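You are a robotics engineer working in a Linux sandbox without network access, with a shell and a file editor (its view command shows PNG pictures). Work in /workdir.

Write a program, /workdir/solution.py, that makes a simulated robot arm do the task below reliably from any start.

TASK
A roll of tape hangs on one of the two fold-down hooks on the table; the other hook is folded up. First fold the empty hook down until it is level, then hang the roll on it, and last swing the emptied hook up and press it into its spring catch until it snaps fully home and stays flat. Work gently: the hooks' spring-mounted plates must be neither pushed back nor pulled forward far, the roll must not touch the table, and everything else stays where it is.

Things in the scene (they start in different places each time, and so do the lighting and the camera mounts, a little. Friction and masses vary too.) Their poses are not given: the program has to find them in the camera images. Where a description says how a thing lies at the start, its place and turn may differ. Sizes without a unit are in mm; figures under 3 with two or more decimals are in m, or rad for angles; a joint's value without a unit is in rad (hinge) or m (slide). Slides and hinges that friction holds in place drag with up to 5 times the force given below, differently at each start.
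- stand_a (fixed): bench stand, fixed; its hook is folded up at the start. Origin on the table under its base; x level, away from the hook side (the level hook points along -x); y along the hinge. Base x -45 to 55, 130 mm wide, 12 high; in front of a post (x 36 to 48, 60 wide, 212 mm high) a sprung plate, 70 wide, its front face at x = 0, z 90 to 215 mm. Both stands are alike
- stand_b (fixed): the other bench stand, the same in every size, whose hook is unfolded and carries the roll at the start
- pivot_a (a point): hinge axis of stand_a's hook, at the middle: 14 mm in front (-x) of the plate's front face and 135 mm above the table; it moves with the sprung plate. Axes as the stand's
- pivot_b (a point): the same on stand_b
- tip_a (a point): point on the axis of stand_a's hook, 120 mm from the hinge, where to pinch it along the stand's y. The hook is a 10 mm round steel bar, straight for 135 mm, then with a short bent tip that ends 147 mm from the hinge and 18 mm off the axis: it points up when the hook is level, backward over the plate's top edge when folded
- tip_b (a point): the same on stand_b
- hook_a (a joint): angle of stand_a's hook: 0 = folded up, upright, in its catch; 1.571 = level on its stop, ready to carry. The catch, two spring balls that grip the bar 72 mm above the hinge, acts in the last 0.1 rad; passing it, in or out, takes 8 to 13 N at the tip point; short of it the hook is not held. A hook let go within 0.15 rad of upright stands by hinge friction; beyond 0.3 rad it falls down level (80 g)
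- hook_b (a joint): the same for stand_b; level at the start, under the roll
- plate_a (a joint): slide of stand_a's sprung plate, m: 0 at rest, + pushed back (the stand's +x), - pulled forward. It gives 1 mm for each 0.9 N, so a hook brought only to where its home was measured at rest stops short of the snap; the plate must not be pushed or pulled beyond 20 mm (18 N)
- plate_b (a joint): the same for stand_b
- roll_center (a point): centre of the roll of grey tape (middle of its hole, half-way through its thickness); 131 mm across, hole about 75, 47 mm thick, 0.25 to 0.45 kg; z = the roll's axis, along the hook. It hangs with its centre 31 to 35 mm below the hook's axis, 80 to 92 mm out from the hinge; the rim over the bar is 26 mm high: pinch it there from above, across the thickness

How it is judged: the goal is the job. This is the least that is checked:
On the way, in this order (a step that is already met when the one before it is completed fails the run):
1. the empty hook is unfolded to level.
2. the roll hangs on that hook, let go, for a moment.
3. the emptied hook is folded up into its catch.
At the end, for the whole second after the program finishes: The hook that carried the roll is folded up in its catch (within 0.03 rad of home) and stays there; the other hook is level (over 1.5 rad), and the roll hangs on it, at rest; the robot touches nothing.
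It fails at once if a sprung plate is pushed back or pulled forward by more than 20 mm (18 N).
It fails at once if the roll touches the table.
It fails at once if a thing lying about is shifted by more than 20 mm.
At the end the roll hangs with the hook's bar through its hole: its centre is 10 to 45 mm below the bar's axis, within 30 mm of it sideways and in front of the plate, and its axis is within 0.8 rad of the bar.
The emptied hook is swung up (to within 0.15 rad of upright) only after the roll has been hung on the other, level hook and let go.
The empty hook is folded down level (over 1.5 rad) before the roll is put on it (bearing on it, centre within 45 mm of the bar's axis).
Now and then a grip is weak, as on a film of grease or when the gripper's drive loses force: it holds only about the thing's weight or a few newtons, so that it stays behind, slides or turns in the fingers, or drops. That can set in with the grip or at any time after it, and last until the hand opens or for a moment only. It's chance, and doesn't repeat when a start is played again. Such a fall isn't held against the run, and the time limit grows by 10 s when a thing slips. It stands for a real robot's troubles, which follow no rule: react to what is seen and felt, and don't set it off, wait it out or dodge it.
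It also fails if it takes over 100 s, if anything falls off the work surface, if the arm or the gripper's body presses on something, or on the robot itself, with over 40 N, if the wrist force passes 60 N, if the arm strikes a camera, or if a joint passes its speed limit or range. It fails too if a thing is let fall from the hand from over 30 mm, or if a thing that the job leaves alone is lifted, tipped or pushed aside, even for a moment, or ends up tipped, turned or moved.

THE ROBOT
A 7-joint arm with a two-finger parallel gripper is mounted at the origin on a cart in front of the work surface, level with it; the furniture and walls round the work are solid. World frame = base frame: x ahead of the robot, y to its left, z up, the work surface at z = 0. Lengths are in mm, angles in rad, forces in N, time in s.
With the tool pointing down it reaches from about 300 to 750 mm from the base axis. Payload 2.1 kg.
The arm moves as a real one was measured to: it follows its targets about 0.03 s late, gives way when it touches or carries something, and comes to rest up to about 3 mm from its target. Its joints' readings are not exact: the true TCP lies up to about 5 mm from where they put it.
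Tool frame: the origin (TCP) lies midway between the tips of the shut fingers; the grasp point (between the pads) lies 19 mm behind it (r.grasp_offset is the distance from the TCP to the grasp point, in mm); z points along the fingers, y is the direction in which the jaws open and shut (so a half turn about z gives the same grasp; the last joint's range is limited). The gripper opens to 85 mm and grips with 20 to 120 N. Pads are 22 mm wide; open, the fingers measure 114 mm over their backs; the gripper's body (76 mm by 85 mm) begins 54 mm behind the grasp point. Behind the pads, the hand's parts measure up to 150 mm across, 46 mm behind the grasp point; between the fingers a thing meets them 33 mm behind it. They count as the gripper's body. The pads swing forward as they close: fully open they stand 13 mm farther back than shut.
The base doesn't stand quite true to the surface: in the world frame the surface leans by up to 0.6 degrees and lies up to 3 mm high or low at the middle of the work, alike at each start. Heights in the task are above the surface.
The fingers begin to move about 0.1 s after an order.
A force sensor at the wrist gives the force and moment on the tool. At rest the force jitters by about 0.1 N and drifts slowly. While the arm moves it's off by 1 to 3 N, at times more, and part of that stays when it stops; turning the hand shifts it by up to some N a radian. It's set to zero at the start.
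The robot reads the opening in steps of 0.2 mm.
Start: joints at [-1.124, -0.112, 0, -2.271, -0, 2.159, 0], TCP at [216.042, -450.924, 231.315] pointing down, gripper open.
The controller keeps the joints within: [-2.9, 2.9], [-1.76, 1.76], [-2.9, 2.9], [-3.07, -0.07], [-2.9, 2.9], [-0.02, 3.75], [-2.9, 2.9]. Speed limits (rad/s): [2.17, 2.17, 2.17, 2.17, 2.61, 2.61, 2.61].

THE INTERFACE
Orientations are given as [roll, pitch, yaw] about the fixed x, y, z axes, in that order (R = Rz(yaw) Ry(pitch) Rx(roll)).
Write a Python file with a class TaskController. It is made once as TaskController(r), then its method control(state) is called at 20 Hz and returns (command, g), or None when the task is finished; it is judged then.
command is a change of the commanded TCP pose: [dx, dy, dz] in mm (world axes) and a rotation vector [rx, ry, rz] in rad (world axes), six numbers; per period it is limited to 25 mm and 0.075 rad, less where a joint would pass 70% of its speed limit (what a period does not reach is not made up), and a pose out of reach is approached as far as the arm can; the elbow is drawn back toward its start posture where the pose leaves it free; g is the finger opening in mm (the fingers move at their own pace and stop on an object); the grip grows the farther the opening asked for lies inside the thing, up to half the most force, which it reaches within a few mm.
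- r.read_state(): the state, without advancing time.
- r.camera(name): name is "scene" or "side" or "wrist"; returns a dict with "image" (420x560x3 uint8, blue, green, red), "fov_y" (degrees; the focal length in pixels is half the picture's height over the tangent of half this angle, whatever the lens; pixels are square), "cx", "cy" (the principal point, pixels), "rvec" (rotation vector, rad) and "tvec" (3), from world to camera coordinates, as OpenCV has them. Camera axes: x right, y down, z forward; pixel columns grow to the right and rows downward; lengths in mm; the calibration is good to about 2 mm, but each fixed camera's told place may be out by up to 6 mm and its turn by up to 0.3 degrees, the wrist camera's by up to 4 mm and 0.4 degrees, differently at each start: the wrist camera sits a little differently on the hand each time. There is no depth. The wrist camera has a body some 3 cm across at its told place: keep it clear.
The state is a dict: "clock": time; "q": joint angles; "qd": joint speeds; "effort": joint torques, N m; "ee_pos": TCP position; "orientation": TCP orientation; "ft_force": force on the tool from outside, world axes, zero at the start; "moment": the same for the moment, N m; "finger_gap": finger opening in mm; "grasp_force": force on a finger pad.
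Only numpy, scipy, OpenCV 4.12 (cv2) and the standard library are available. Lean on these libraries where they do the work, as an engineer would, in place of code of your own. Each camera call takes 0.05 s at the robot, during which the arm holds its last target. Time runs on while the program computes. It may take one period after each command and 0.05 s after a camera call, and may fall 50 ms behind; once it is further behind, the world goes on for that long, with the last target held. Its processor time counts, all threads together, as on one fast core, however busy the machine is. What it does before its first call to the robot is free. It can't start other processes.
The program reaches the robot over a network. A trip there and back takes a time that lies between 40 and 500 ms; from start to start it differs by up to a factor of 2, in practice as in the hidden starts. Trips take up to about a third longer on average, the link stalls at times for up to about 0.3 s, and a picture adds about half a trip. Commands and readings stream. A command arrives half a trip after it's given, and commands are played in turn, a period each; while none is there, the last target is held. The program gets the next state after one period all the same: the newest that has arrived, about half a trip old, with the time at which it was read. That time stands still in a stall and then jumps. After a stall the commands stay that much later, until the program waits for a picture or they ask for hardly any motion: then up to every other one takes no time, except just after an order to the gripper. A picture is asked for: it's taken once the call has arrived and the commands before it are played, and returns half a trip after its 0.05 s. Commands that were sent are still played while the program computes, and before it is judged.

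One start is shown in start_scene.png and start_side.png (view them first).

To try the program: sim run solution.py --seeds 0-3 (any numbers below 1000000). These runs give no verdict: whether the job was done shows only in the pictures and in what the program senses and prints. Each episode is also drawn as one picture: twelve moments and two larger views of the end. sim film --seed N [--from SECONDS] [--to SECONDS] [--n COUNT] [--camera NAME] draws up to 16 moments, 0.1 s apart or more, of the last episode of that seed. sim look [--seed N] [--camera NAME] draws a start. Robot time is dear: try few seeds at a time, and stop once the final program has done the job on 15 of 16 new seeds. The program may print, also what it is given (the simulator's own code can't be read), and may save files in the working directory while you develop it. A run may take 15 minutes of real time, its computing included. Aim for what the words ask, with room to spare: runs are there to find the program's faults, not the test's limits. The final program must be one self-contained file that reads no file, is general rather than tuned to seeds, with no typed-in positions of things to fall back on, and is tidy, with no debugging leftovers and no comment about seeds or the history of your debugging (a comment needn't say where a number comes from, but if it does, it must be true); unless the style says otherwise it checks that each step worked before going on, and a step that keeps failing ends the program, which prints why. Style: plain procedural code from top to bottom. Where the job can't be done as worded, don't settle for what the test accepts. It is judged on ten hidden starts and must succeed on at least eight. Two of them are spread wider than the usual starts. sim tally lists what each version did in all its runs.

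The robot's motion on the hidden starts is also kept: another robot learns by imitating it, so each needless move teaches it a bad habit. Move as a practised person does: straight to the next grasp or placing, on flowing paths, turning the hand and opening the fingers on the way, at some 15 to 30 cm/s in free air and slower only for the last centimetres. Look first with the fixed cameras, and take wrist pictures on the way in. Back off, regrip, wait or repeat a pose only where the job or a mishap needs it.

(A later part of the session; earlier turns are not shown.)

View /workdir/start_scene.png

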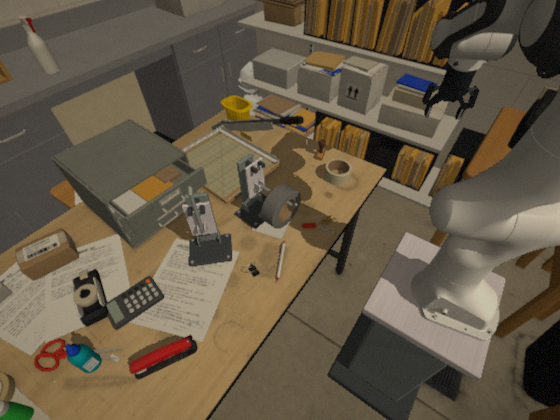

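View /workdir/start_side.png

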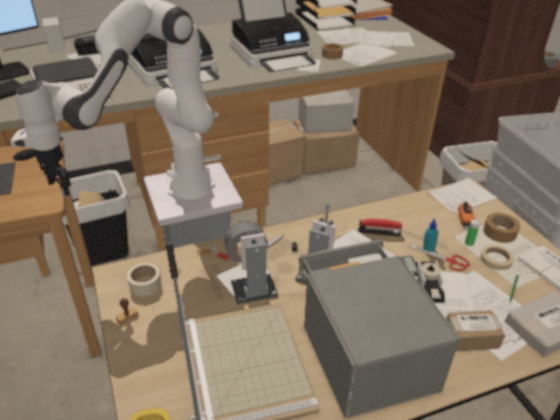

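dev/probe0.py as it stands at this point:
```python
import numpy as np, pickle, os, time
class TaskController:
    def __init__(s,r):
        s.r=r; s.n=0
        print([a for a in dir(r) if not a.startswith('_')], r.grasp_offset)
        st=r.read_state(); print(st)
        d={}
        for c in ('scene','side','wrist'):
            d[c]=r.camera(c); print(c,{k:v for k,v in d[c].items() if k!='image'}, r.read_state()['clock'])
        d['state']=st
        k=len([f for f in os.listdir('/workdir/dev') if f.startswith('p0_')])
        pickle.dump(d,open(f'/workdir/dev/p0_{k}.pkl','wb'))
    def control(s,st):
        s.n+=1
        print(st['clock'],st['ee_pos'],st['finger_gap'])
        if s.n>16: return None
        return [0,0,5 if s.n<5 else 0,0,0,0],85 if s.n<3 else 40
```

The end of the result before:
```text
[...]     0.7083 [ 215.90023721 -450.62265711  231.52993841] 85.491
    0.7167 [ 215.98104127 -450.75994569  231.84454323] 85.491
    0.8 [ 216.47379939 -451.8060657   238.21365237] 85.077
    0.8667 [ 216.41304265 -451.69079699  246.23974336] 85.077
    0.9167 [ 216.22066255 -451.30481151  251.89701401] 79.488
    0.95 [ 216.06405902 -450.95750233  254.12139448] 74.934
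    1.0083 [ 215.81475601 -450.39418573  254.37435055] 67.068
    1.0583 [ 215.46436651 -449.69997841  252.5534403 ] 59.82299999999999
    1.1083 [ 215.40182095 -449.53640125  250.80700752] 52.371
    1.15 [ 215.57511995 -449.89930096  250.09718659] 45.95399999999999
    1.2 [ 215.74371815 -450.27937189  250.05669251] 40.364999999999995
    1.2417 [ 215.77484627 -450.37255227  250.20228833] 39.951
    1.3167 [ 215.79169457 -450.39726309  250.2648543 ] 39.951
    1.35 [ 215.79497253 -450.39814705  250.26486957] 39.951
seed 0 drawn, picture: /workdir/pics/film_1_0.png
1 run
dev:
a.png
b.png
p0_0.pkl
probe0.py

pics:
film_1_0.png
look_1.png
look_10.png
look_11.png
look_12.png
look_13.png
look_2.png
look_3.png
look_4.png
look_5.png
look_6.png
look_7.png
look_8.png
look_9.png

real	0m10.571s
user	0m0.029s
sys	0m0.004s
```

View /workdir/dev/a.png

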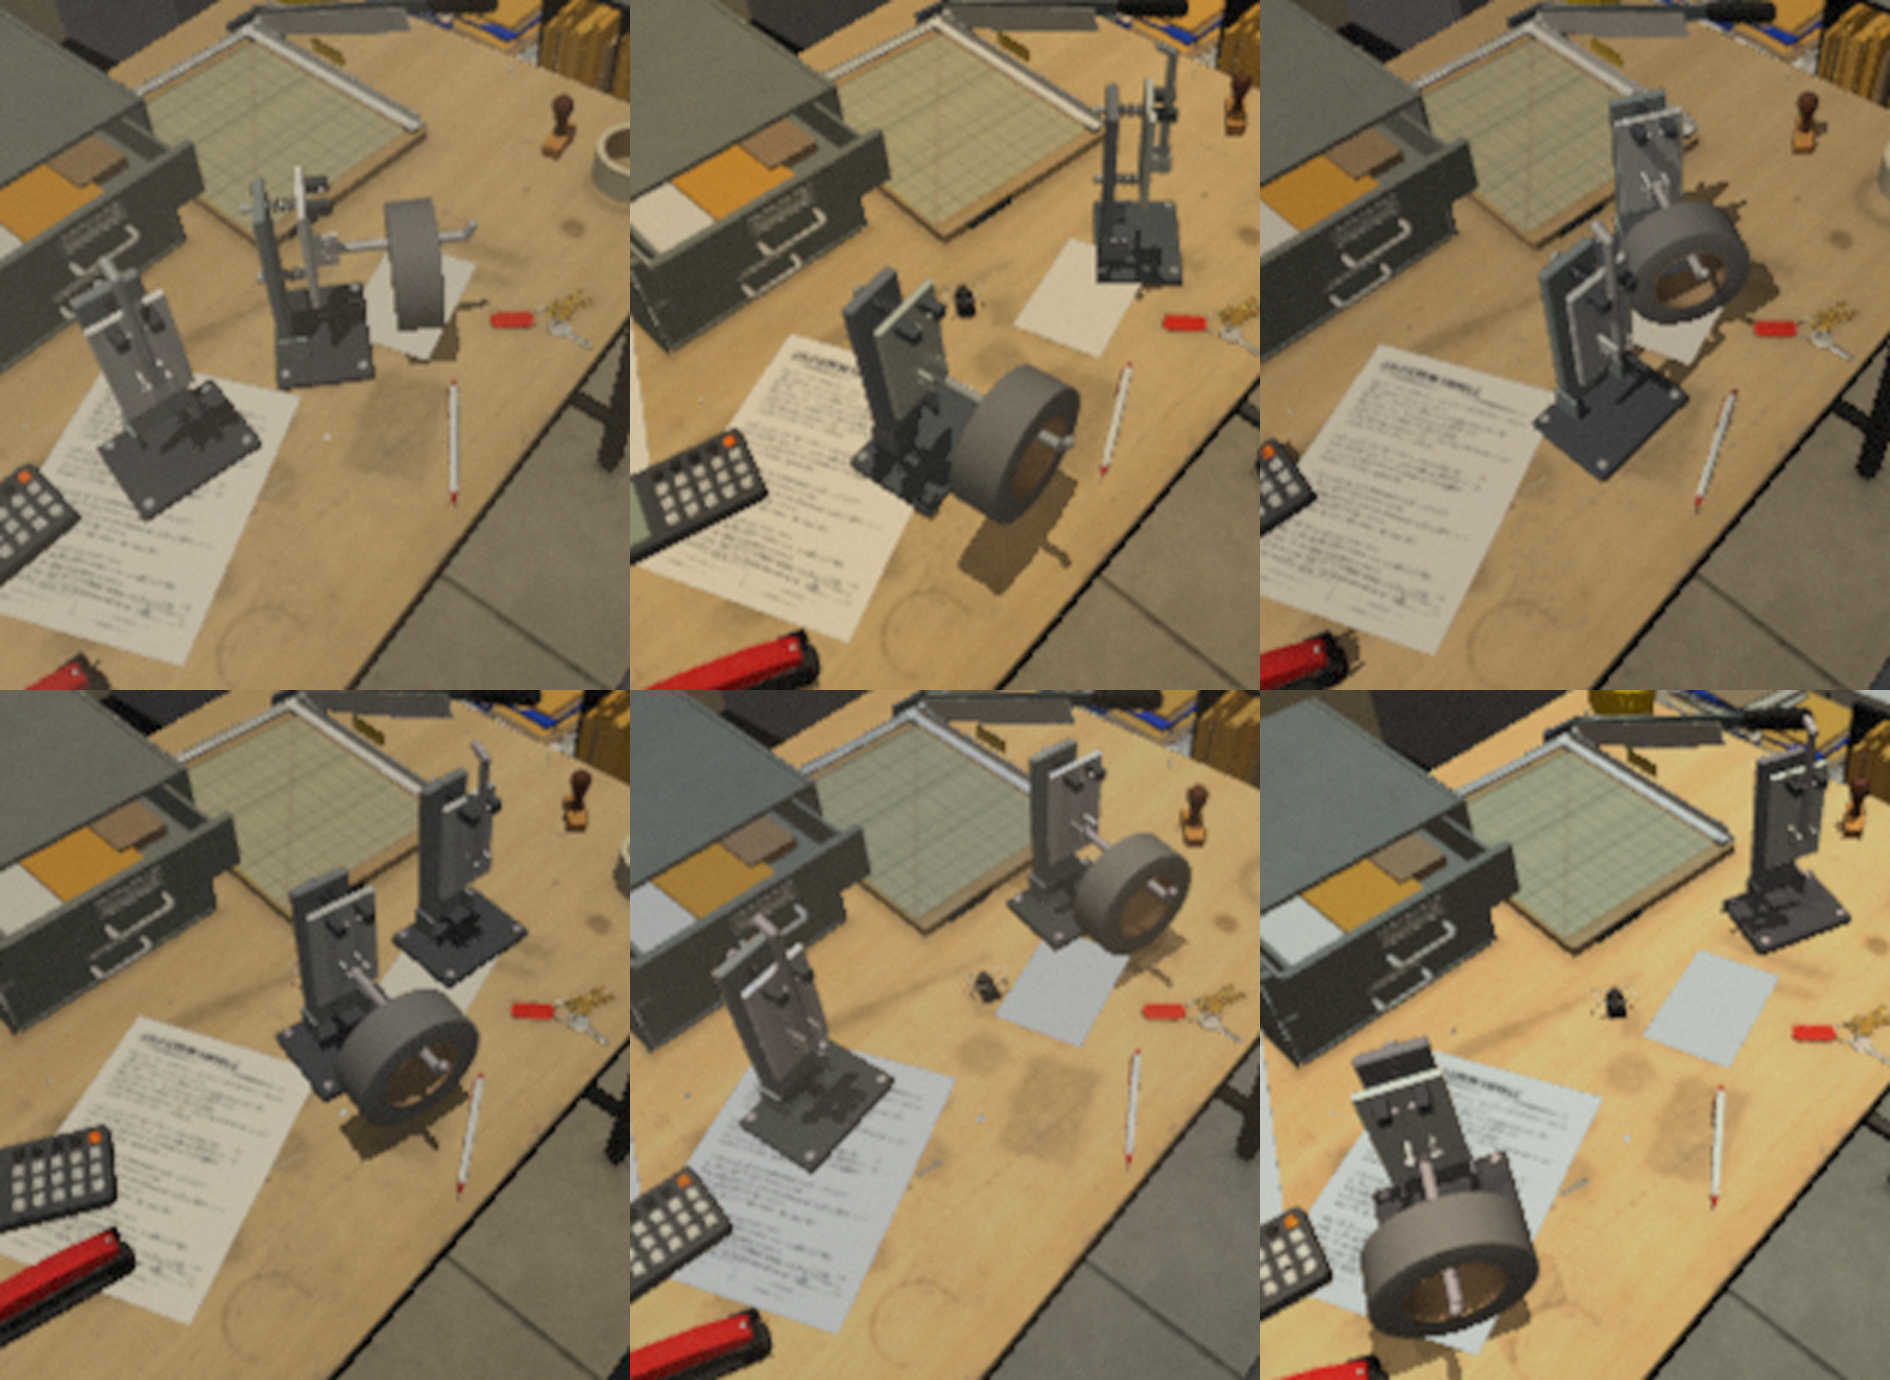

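```bash
cd /workdir; cat > dev/geo.py <<'E'
import pickle,numpy as np,cv2
from scipy.spatial.transform import Rotation as Ro
np.set_printoptions(precision=3,suppress=True)
d=pickle.load(open('dev/p0_0.pkl','rb'))
def cam(c):
    R=cv2.Rodrigues(c['rvec'])[0]; return R,-R.T@c['tvec'],210/np.tan(np.radians(c['fov_y'])/2)
for n in ('scene','side','wrist'): print(n,*cam(d[n]),sep='\n')
st=d['state'];Rt=Ro.from_euler('xyz',st['orientation']).as_matrix()
R,C,f=cam(d['wrist']);print('in tool',Rt.T@(C-st['ee_pos']),'\n',Rt.T@R.T)
def bp(c,u,v,z):
    R,C,f=cam(c);r=R.T@np.array([(u-c['cx'])/f,(v-c['cy'])/f,1]);return C+r*(z-C[2])/r[2]
for u,v in [(100,447),(147,516),(260,440),(278,383),(374,375),(362,283)]:
    print(bp(d['scene'],140+u/3,120+v/3,12))
for u,v in [(852-630,462),(935-630,512),(1098-630,280),(1182-630,280),(1536-1260,423),(1603-1260,475),(1688-1260,398),(452,985-690),(527,933-690),(810-630,1168-690),(893-630,1078-690),(1760-1260,948-690),(1850-1260,915-690)]:
    print(bp(d['scene'],140+u/3,120+v/3,12))
E
python3 dev/geo.py
```

View /workdir/pics/film_1_0.png

```text
scene
[[-0.807 -0.589 -0.025]
 [-0.431  0.618 -0.658]
 [ 0.403 -0.52  -0.753]]
[ 99.22  548.778 789.498]
307.60047366174587
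side
[[ 0.339  0.941 -0.006]
 [ 0.577 -0.213 -0.789]
 [-0.743  0.264 -0.615]]
[1664.95  -315.706 1180.649]
536.837777053562
wrist
[[ 0.902  0.432 -0.001]
 [ 0.413 -0.86   0.3  ]
 [ 0.129 -0.271 -0.954]]
[ 179.149 -382.654  374.286]
455.3615174407945
in tool [ -76.877    3.788 -143.416] 
 [[-0.     0.953  0.302]
 [-1.    -0.     0.   ]
 [ 0.001 -0.302  0.953]]
[648.258 372.849  12.   ]
[555.773 396.291  12.   ]
[525.718 276.647  12.   ]
[556.69  216.579  12.   ]
[482.449 152.255  12.   ]
[570.814  62.177  12.   ]
[538.94  315.657  12.   ]
[439.455 308.747  12.   ]
[476.46   -8.958  12.   ]
[400.015 -62.223  12.   ]
[526.024 253.235  12.   ]
[435.181 259.182  12.   ]
[420.599 143.026  12.   ]
[478.516  19.044  12.   ]
[452.712 -94.178  12.   ]
[559.465 351.147  12.   ]
[565.084 229.985  12.   ]
[465.397 -56.951  12.   ]
[ 407.751 -160.485   12.   ]
```

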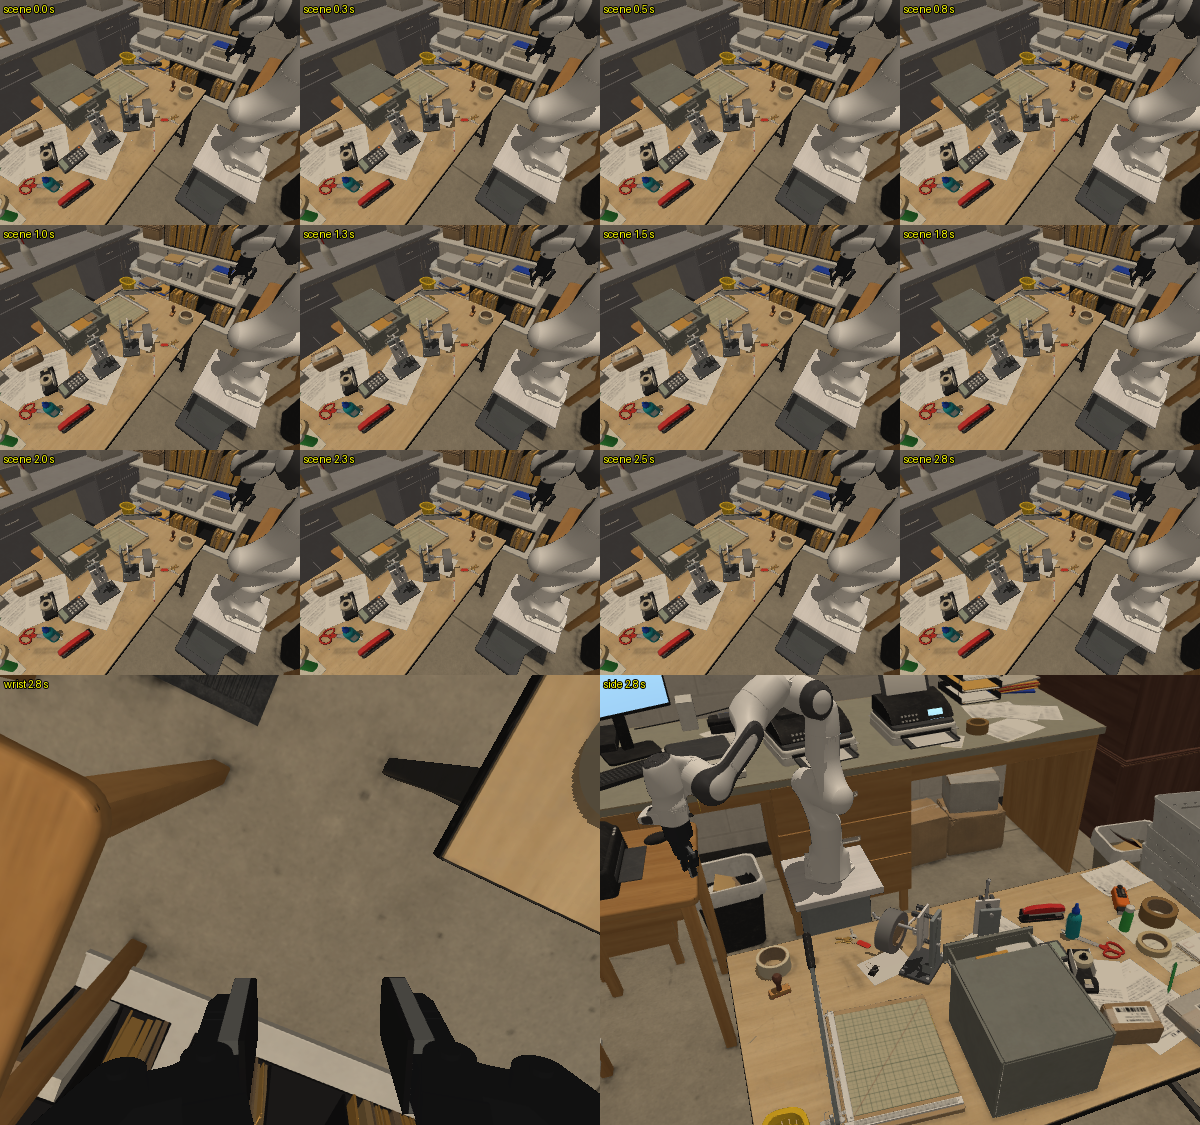

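```bash
cd /workdir; cat > dev/probe1.py <<'E'
import numpy as np, pickle, os, time
from scipy.spatial.transform import Rotation as Ro
def down(yaw,tilt=0): return Ro.from_euler('z',yaw)*Ro.from_euler('y',-tilt)*Ro.from_euler('x',np.pi)
class TaskController:
    def __init__(s,r):
        s.r=r; s.st=r.read_state(); s.p=s.st['ee_pos'].copy(); s.R=Ro.from_euler('xyz',s.st['orientation']); s.g=85; s.gen=s.run(); s.log=[]; s.pics=[]
    def control(s,st):
        s.st=st; s.log.append((st,s.p.copy()))
        return next(s.gen,None)
    def move(s,p,R):
        p=np.array(p,float);p0=s.p.copy();R0=s.R;w=(R*R0.inv()).as_rotvec()
        n=int(max(np.linalg.norm(p-p0)/250,np.linalg.norm(w)/1.1,0.4)*1.5*20)
        for i in range(1,n+1):
            u=i/n;u=u*u*(3-2*u);q=p0+u*(p-p0);d=q-s.p;Rn=Ro.from_rotvec(w*u)*R0;dr=(Rn*s.R.inv()).as_rotvec();s.p=q;s.R=Rn
            yield np.r_[d,dr],s.g
        for i in range(4): yield np.zeros(6),s.g
    def pic(s,n='wrist'):
        c=s.r.camera(n);c['state']=s.r.read_state();c['name']=n;s.pics.append(c);print(c['state']['clock'],c['state']['ee_pos']-s.p,c['state']['ft_force'],c['state']['q'])
    def run(s):
        s.pic('scene');s.pic('side');s.pic()
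        A=lambda x,y,z:np.array([582,326,0])+Ro.from_euler('z',-.25).apply([x,y,z])
        B=lambda x,y,z:np.array([560,136,0])+Ro.from_euler('z',.71).apply([x,y,z])
        yield from s.move([330,-300,380],down(-.7))
        yield from s.move(B(-60,0,340),down(.71));s.pic()
        yield from s.move(B(-100,0,270),down(.71,.45));s.pic()
        yield from s.move(B(-90,0,290),down(.71-1.57));s.pic()
        yield from s.move(B(-70,0,245),down(.71-1.57));s.pic()
        yield from s.move(B(-70,0,350),down(.71-1.57))
        yield from s.move(A(-14,0,350),down(-.25));s.pic()
        yield from s.move(A(-14,0,305),down(-.25));s.pic()
        yield from s.move(A(-80,0,250),down(-.25,.5));s.pic()
        s.g=0
        yield from s.move(A(-80,0,330),down(-.25));s.pic();s.pic('scene');s.pic('side')
        pickle.dump((s.pics,s.log),open('/workdir/dev/p1.pkl','wb'))
E
sim run dev/probe1.py --seeds 0; python3 -c "
import pickle,cv2,numpy as np
P,L=pickle.load(open('dev/p1.pkl','rb'))
I=[cv2.resize(p['image'],None,fx=1.6,fy=1.6,interpolation=cv2.INTER_CUBIC) for p in P[3:11]]
cv2.imwrite('dev/a.png',np.vstack([np.hstack(I[0:2]),np.hstack(I[2:4])]))
cv2.imwrite('dev/b.png',np.vstack([np.hstack(I[4:6]),np.hstack(I[6:8])]))
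"
```

View /workdir/dev/a.png

View /workdir/dev/b.png

```text
seed 0: ran (17.33 s)
  peaks (forces smoothed over 0.04 s; joint_speed as a share of its limit): {'wrist_N': 3.71, 'joint_speed': 0.79}
  printed:
    0.1417 [ 0.00438104 -0.00548331 -0.00194265] [0.08872877 0.04790369 0.0073739 ] [-1.12398411e+00 -1.12227557e-01  3.24580767e-05 -2.27267923e+00
     -5.22922300e-05  2.15868228e+00 -2.14658124e-06]
    0.3583 [ 0.01074948 -0.002896   -0.00622731] [-0.00497335 -0.2024738  -0.02620543] [-1.12398063e+00 -1.12221794e-01  3.64591425e-05 -2.27268461e+00
     -3.50221352e-05  2.15869404e+00  2.26280614e-05]
    0.5667 [-0.00178255 -0.01384463  0.00400837] [-0.04769721 -0.18020396 -0.11014498] [-1.12400400e+00 -1.12244719e-01  3.09545200e-05 -2.27269045e+00
     -4.42322961e-05  2.15871043e+00 -9.86292293e-07]
    5.175 [-0.66707577 -0.73080756 -0.00268859] [-1.38864705 -1.02600161 -0.1705801 ] [-0.10711948 -0.12677571  0.2760414  -1.99667367  0.03840248  1.8749924
     -0.55462115]
    6.1833 [-0.08216445 -0.71649384  0.68011127] [-1.01693912 -0.57106526 -0.48439682] [ 0.03030089 -0.41138915  0.02484664 -2.59610021  0.47728007  2.49814327
     -0.99552696]
    8.8083 [ 0.16674134 -0.5124384   0.19270444] [-0.28086558  0.05829269 -0.18663676] [-0.12354433 -0.18208315  0.26346592 -2.18447904  0.05348892  2.01201698
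      0.97112837]
    9.825 [ 0.56313223 -0.36439931  0.14855314] [-0.24067634 -0.26876153 -0.07506572] [-0.04382745 -0.08487614  0.21441943 -2.20089295  0.02337535  2.119609
      1.01560511]
    12.4667 [ 1.11394671 -1.01462594 -0.74795217] [-0.93738203  0.41178534  0.03453811] [ 0.34581505  0.32202382  0.21880685 -1.41100456 -0.07209372  1.72806515
      0.81541089]
    13.475 [ 0.65517322 -1.04060759  0.08610698] [-1.28746622  0.01391389 -0.16858407] [ 0.39324012  0.31935319  0.15596795 -1.52288831 -0.05342979  1.83923381
      0.80620605]
    14.525 [ 1.79107841 -1.64401966  0.97657669] [-0.6030659   0.00228202 -0.19599839] [ 0.5875696   0.03026276  0.13003104 -2.16413625 -0.62617257  2.39384716
      1.39038832]
    15.575 [ 0.32816294 -0.13252709  0.0779617 ] [-0.91147694 -0.27671151  0.02717179] [ 0.53676895  0.16248883  0.06809199 -1.67326114 -0.00892287  1.83243672
      0.85397147]
    15.775 [ 0.93831754 -0.99854322  0.32782191] [-0.36844287  0.12475661 -0.24280012] [ 0.53681861  0.1620748   0.06627356 -1.67325095 -0.0088859   1.83247579
      0.85397768]
    15.9833 [ 0.95559086 -1.02785789  0.30714247] [-0.37279322  0.27694087 -0.29561132] [ 0.53681755  0.16210326  0.06623274 -1.67325702 -0.00892083  1.83247438
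      0.85397743]
seed 0 drawn, picture: /workdir/pics/film_2_0.png
1 run
```

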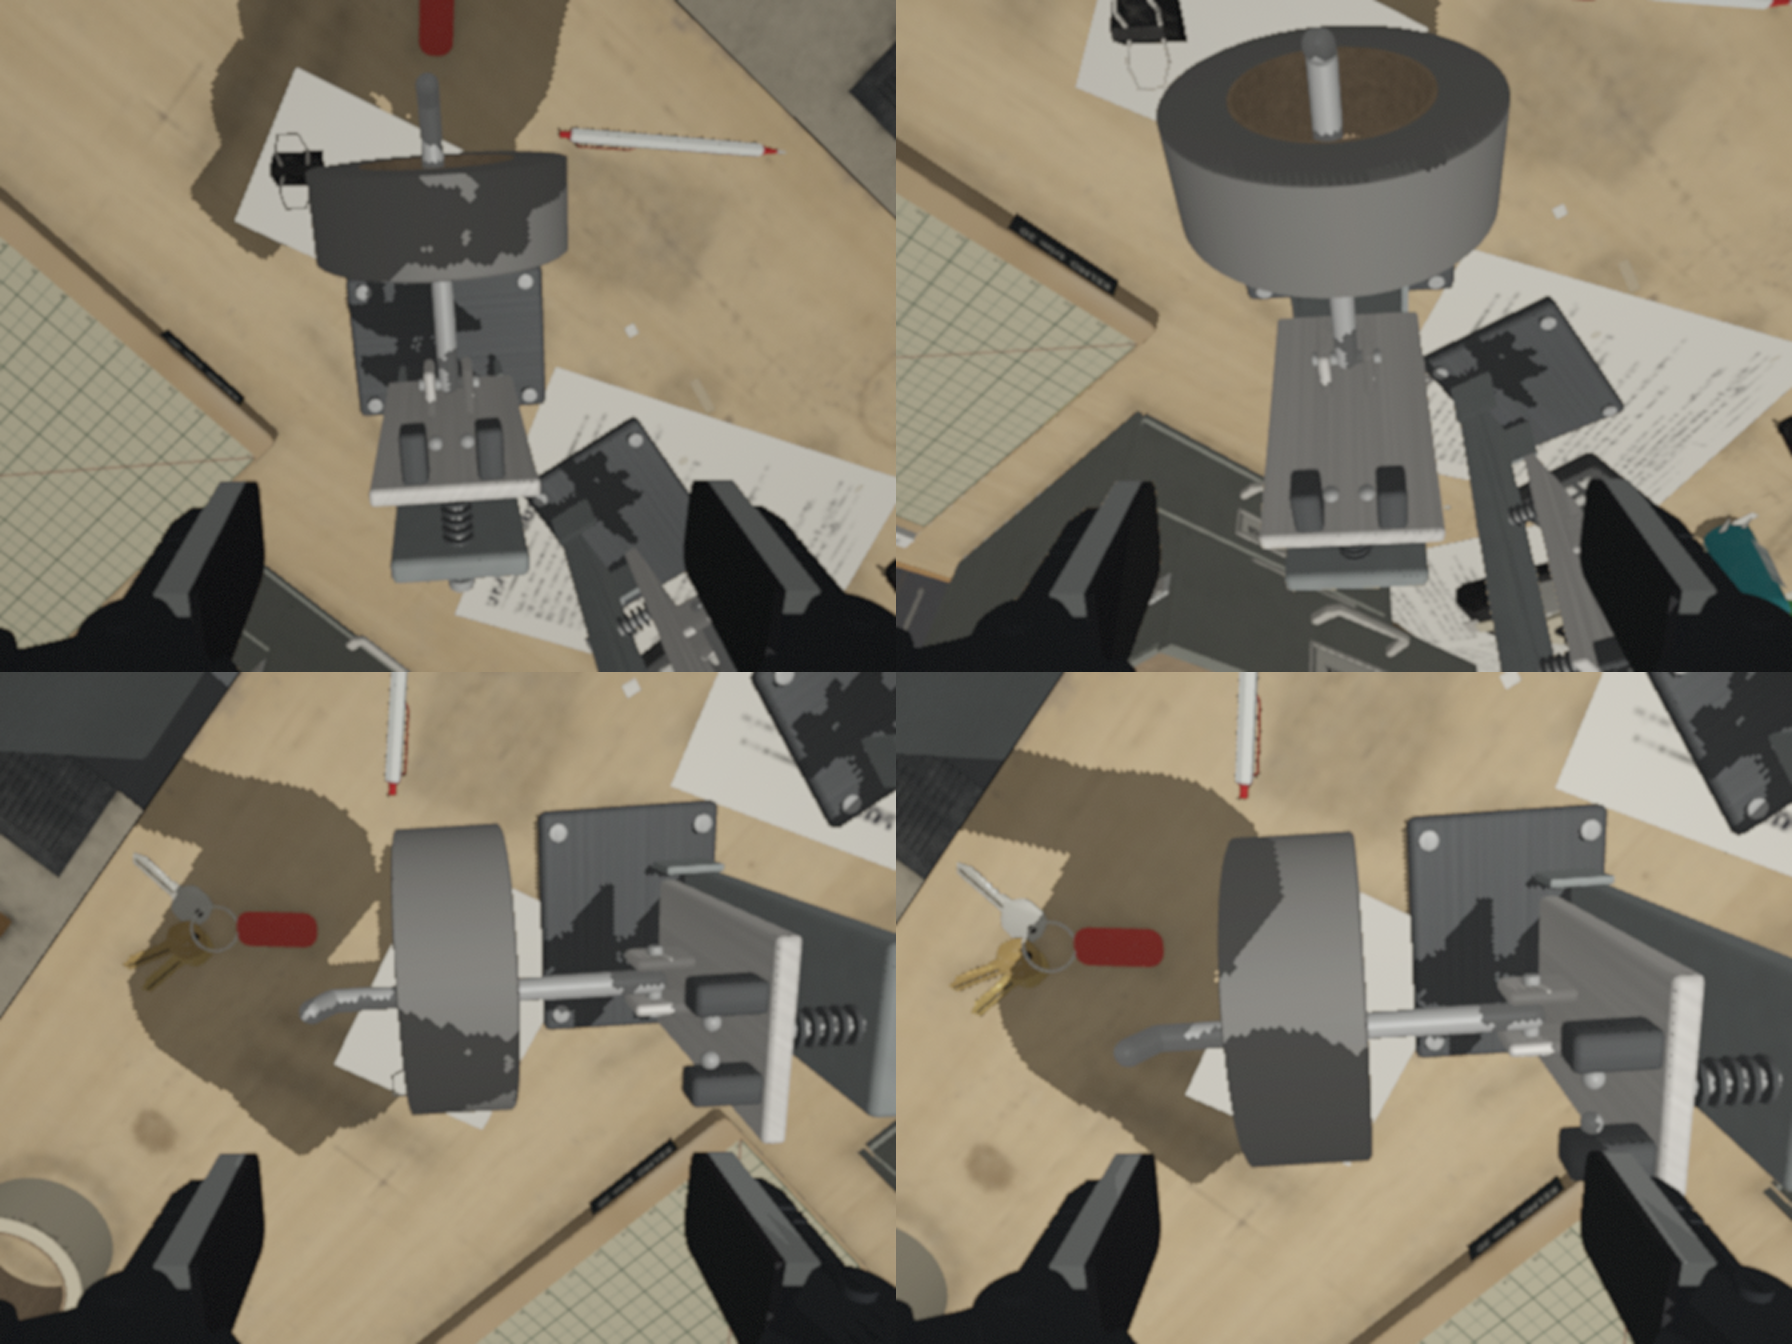

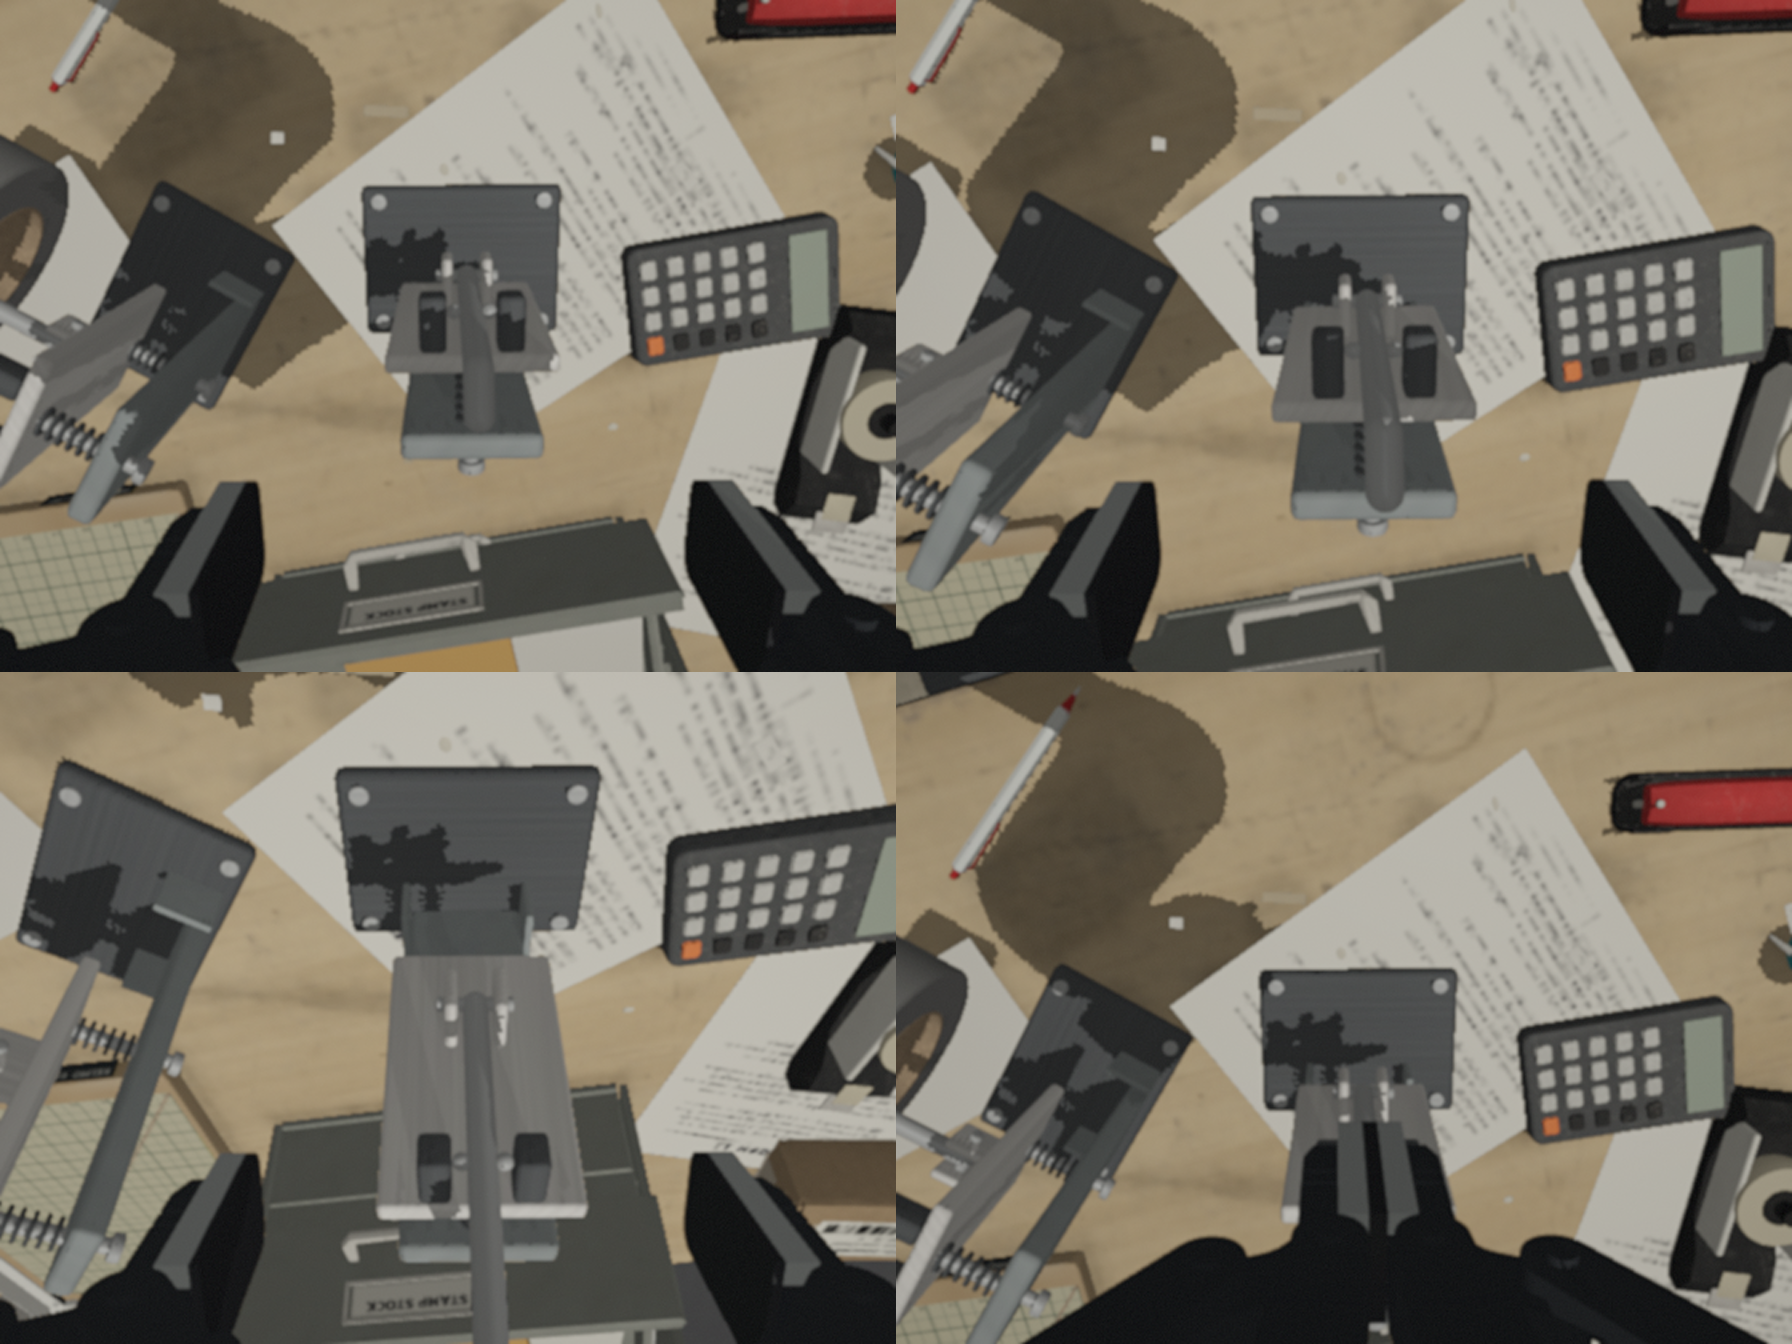

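```bash
cd /workdir; mkdir -p dev/st; cat > dev/probe0.py <<'E'
import numpy as np, pickle, os, time
class TaskController:
    def __init__(s,r):
        d={c:r.camera(c) for c in ('scene','side','wrist')}
        d['state']=r.read_state(); print(d['state']['clock'],d['state']['ee_pos'],d['state']['finger_gap'])
        pickle.dump(d,open(f'/workdir/dev/st/{time.time():.3f}.pkl','wb'))
    def control(s,st): return None
E
for s in $(seq 0 19); do sim run dev/probe0.py --seeds $s | sed -n '1p;4p'; mv dev/st/1*.*.pkl dev/st/s$s.pkl; done; ls dev/st
python3 -c "
import pickle,cv2,numpy as np
from scipy.spatial.transform import Rotation as Ro
np.set_printoptions(precision=3,suppress=True)
def rel(c,st):
    R=cv2.Rodrigues(c['rvec'])[0];C=-R.T@c['tvec'];Rt=Ro.from_euler('xyz',st['orientation']).as_matrix()
    print(Rt.T@(C-st['ee_pos']),Ro.from_matrix(Rt.T@R.T).as_euler('xyz'),c['fov_y'],c['cx'],c['cy'])
P,L=pickle.load(open('dev/p1.pkl','rb'))
for p in P:
    if p['name']=='wrist': rel(p,p['state'])
print()
D=[pickle.load(open(f'dev/st/s{i}.pkl','rb')) for i in range(20)]
for d in D: rel(d['wrist'],d['state'])
I=[d['scene']['image'][100:380,100:400] for d in D]
cv2.imwrite('dev/a.png',np.vstack([np.hstack(I[k:k+5]) for k in range(0,20,5)]))
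"
```

View /workdir/dev/a.png

```text
seed 0: ran (1.91 s)
    0.5667 [ 215.66820795 -450.13227138  230.73788229] 85.491
seed 1: ran (1.95 s)
    0.6 [ 215.66740563 -450.11559901  230.72307901] 85.491
seed 2: ran (1.97 s)
    0.6167 [ 215.66066898 -450.12788058  230.73422602] 85.491
seed 3: ran (2.03 s)
    0.675 [ 215.66463912 -450.11769382  230.71381917] 85.491
seed 4: ran (1.77 s)
    0.425 [ 215.66646007 -450.12171792  230.73601799] 85.491
seed 5: ran (2.15 s)
    0.7833 [ 215.66652164 -450.126283    230.72290166] 85.491
seed 6: ran (1.94 s)
    0.5917 [ 215.66214896 -450.12408279  230.73021668] 85.491
seed 7: ran (1.8 s)
    0.4667 [ 215.66735212 -450.12540366  230.73284044] 85.491
seed 8: ran (1.78 s)
    0.45 [ 215.67693897 -450.13131568  230.73856623] 85.491
seed 9: ran (1.77 s)
    0.4333 [ 215.6611627  -450.12840047  230.72174968] 85.491
seed 10: ran (1.98 s)
    0.625 [ 215.66305168 -450.12025684  230.73090953] 85.491
seed 11: ran (1.93 s)
    0.5833 [ 215.67216545 -450.11847941  230.72473554] 85.491
seed 12: ran (1.9 s)
    0.55 [ 215.66134555 -450.12816126  230.72953905] 85.491
seed 13: ran (1.86 s)
    0.5167 [ 215.67562516 -450.12234386  230.7379762 ] 85.491
seed 14: ran (1.78 s)
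    0.4417 [ 215.66297155 -450.11562522  230.7158912 ] 85.491
seed 15: ran (1.86 s)
    0.5167 [ 215.67097612 -450.13380213  230.74609683] 85.491
seed 16: ran (1.82 s)
    0.4833 [ 215.67447636 -450.13026081  230.73267533] 85.491
seed 17: ran (1.95 s)
    0.6 [ 215.67434288 -450.13387608  230.74439947] 85.491
seed 18: ran (1.95 s)
    0.6 [ 215.68155036 -450.12904547  230.75240837] 85.491
seed 19: ran (1.97 s)
    0.6167 [ 215.66894904 -450.11880715  230.71663128] 85.491
s0.pkl
s1.pkl
s10.pkl
s11.pkl
s12.pkl
s13.pkl
s14.pkl
s15.pkl
s16.pkl
s17.pkl
s18.pkl
s19.pkl
s2.pkl
s3.pkl
s4.pkl
s5.pkl
s6.pkl
s7.pkl
s8.pkl
s9.pkl
[ -76.882    3.78  -143.415] [-0.307 -0.001 -1.571] 49.515661155654435 276.7805482945538 209.12363854492844
[ -77.05     4.025 -143.33 ] [-0.307 -0.    -1.57 ] 49.515661155654435 276.7805482945538 209.12363854492844
[ -76.275    3.442 -143.39 ] [-0.308 -0.002 -1.572] 49.515661155654435 276.7805482945538 209.12363854492844
[ -76.865    3.765 -143.397] [-0.307 -0.    -1.571] 49.515661155654435 276.7805482945538 209.12363854492844
[ -76.689    3.843 -143.393] [-0.307 -0.001 -1.571] 49.515661155654435 276.7805482945538 209.12363854492844
[ -76.597    4.084 -143.531] [-0.307 -0.    -1.571] 49.515661155654435 276.7805482945538 209.12363854492844
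[ -76.825    3.795 -143.292] [-0.307 -0.001 -1.571] 49.515661155654435 276.7805482945538 209.12363854492844
[ -75.811    4.062 -143.234] [-0.308 -0.001 -1.569] 49.515661155654435 276.7805482945538 209.12363854492844
[ -76.804    4.025 -143.583] [-0.306 -0.001 -1.572] 49.515661155654435 276.7805482945538 209.12363854492844

[ -76.882    3.78  -143.415] [-0.307 -0.001 -1.571] 49.515661155654435 276.7805482945538 209.12363854492844
[ -76.874    3.783 -143.422] [-0.307 -0.001 -1.571] 49.515661155654435 276.7805482945538 209.12363854492844
[ -76.884    3.765 -143.408] [-0.307 -0.001 -1.571] 49.515661155654435 276.7805482945538 209.12363854492844
[ -76.878    3.779 -143.431] [-0.307 -0.001 -1.571] 49.515661155654435 276.7805482945538 209.12363854492844
[ -76.875    3.778 -143.409] [-0.307 -0.001 -1.571] 49.515661155654435 276.7805482945538 209.12363854492844
[ -76.889    3.774 -143.421] [-0.307 -0.001 -1.571] 49.515661155654435 276.7805482945538 209.12363854492844
[ -76.877    3.774 -143.416] [-0.307 -0.001 -1.571] 49.515661155654435 276.7805482945538 209.12363854492844
[ -76.875    3.776 -143.409] [-0.307 -0.001 -1.571] 49.515661155654435 276.7805482945538 209.12363854492844
[ -76.891    3.777 -143.404] [-0.307 -0.001 -1.571] 49.515661155654435 276.7805482945538 209.12363854492844
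[ -76.886    3.769 -143.424] [-0.307 -0.001 -1.571] 49.515661155654435 276.7805482945538 209.12363854492844
[ -76.875    3.78  -143.418] [-0.307 -0.001 -1.571] 49.515661155654435 276.7805482945538 209.12363854492844
[ -76.881    3.78  -143.412] [-0.307 -0.001 -1.571] 49.515661155654435 276.7805482945538 209.12363854492844
[ -76.885    3.773 -143.419] [-0.307 -0.001 -1.571] 49.515661155654435 276.7805482945538 209.12363854492844
[ -76.886    3.779 -143.406] [-0.307 -0.001 -1.571] 49.515661155654435 276.7805482945538 209.12363854492844
[ -76.879    3.779 -143.43 ] [-0.307 -0.001 -1.571] 49.515661155654435 276.7805482945538 209.12363854492844
[ -76.884    3.778 -143.402] [-0.307 -0.001 -1.571] 49.515661155654435 276.7805482945538 209.12363854492844
[ -76.888    3.777 -143.41 ] [-0.307 -0.001 -1.571] 49.515661155654435 276.7805482945538 209.12363854492844
[ -76.893    3.774 -143.4  ] [-0.307 -0.001 -1.571] 49.515661155654435 276.7805482945538 209.12363854492844
[ -76.889    3.784 -143.396] [-0.307 -0.001 -1.571] 49.515661155654435 276.7805482945538 209.12363854492844
[ -76.889    3.776 -143.43 ] [-0.307 -0.001 -1.571] 49.515661155654435 276.7805482945538 209.12363854492844
```

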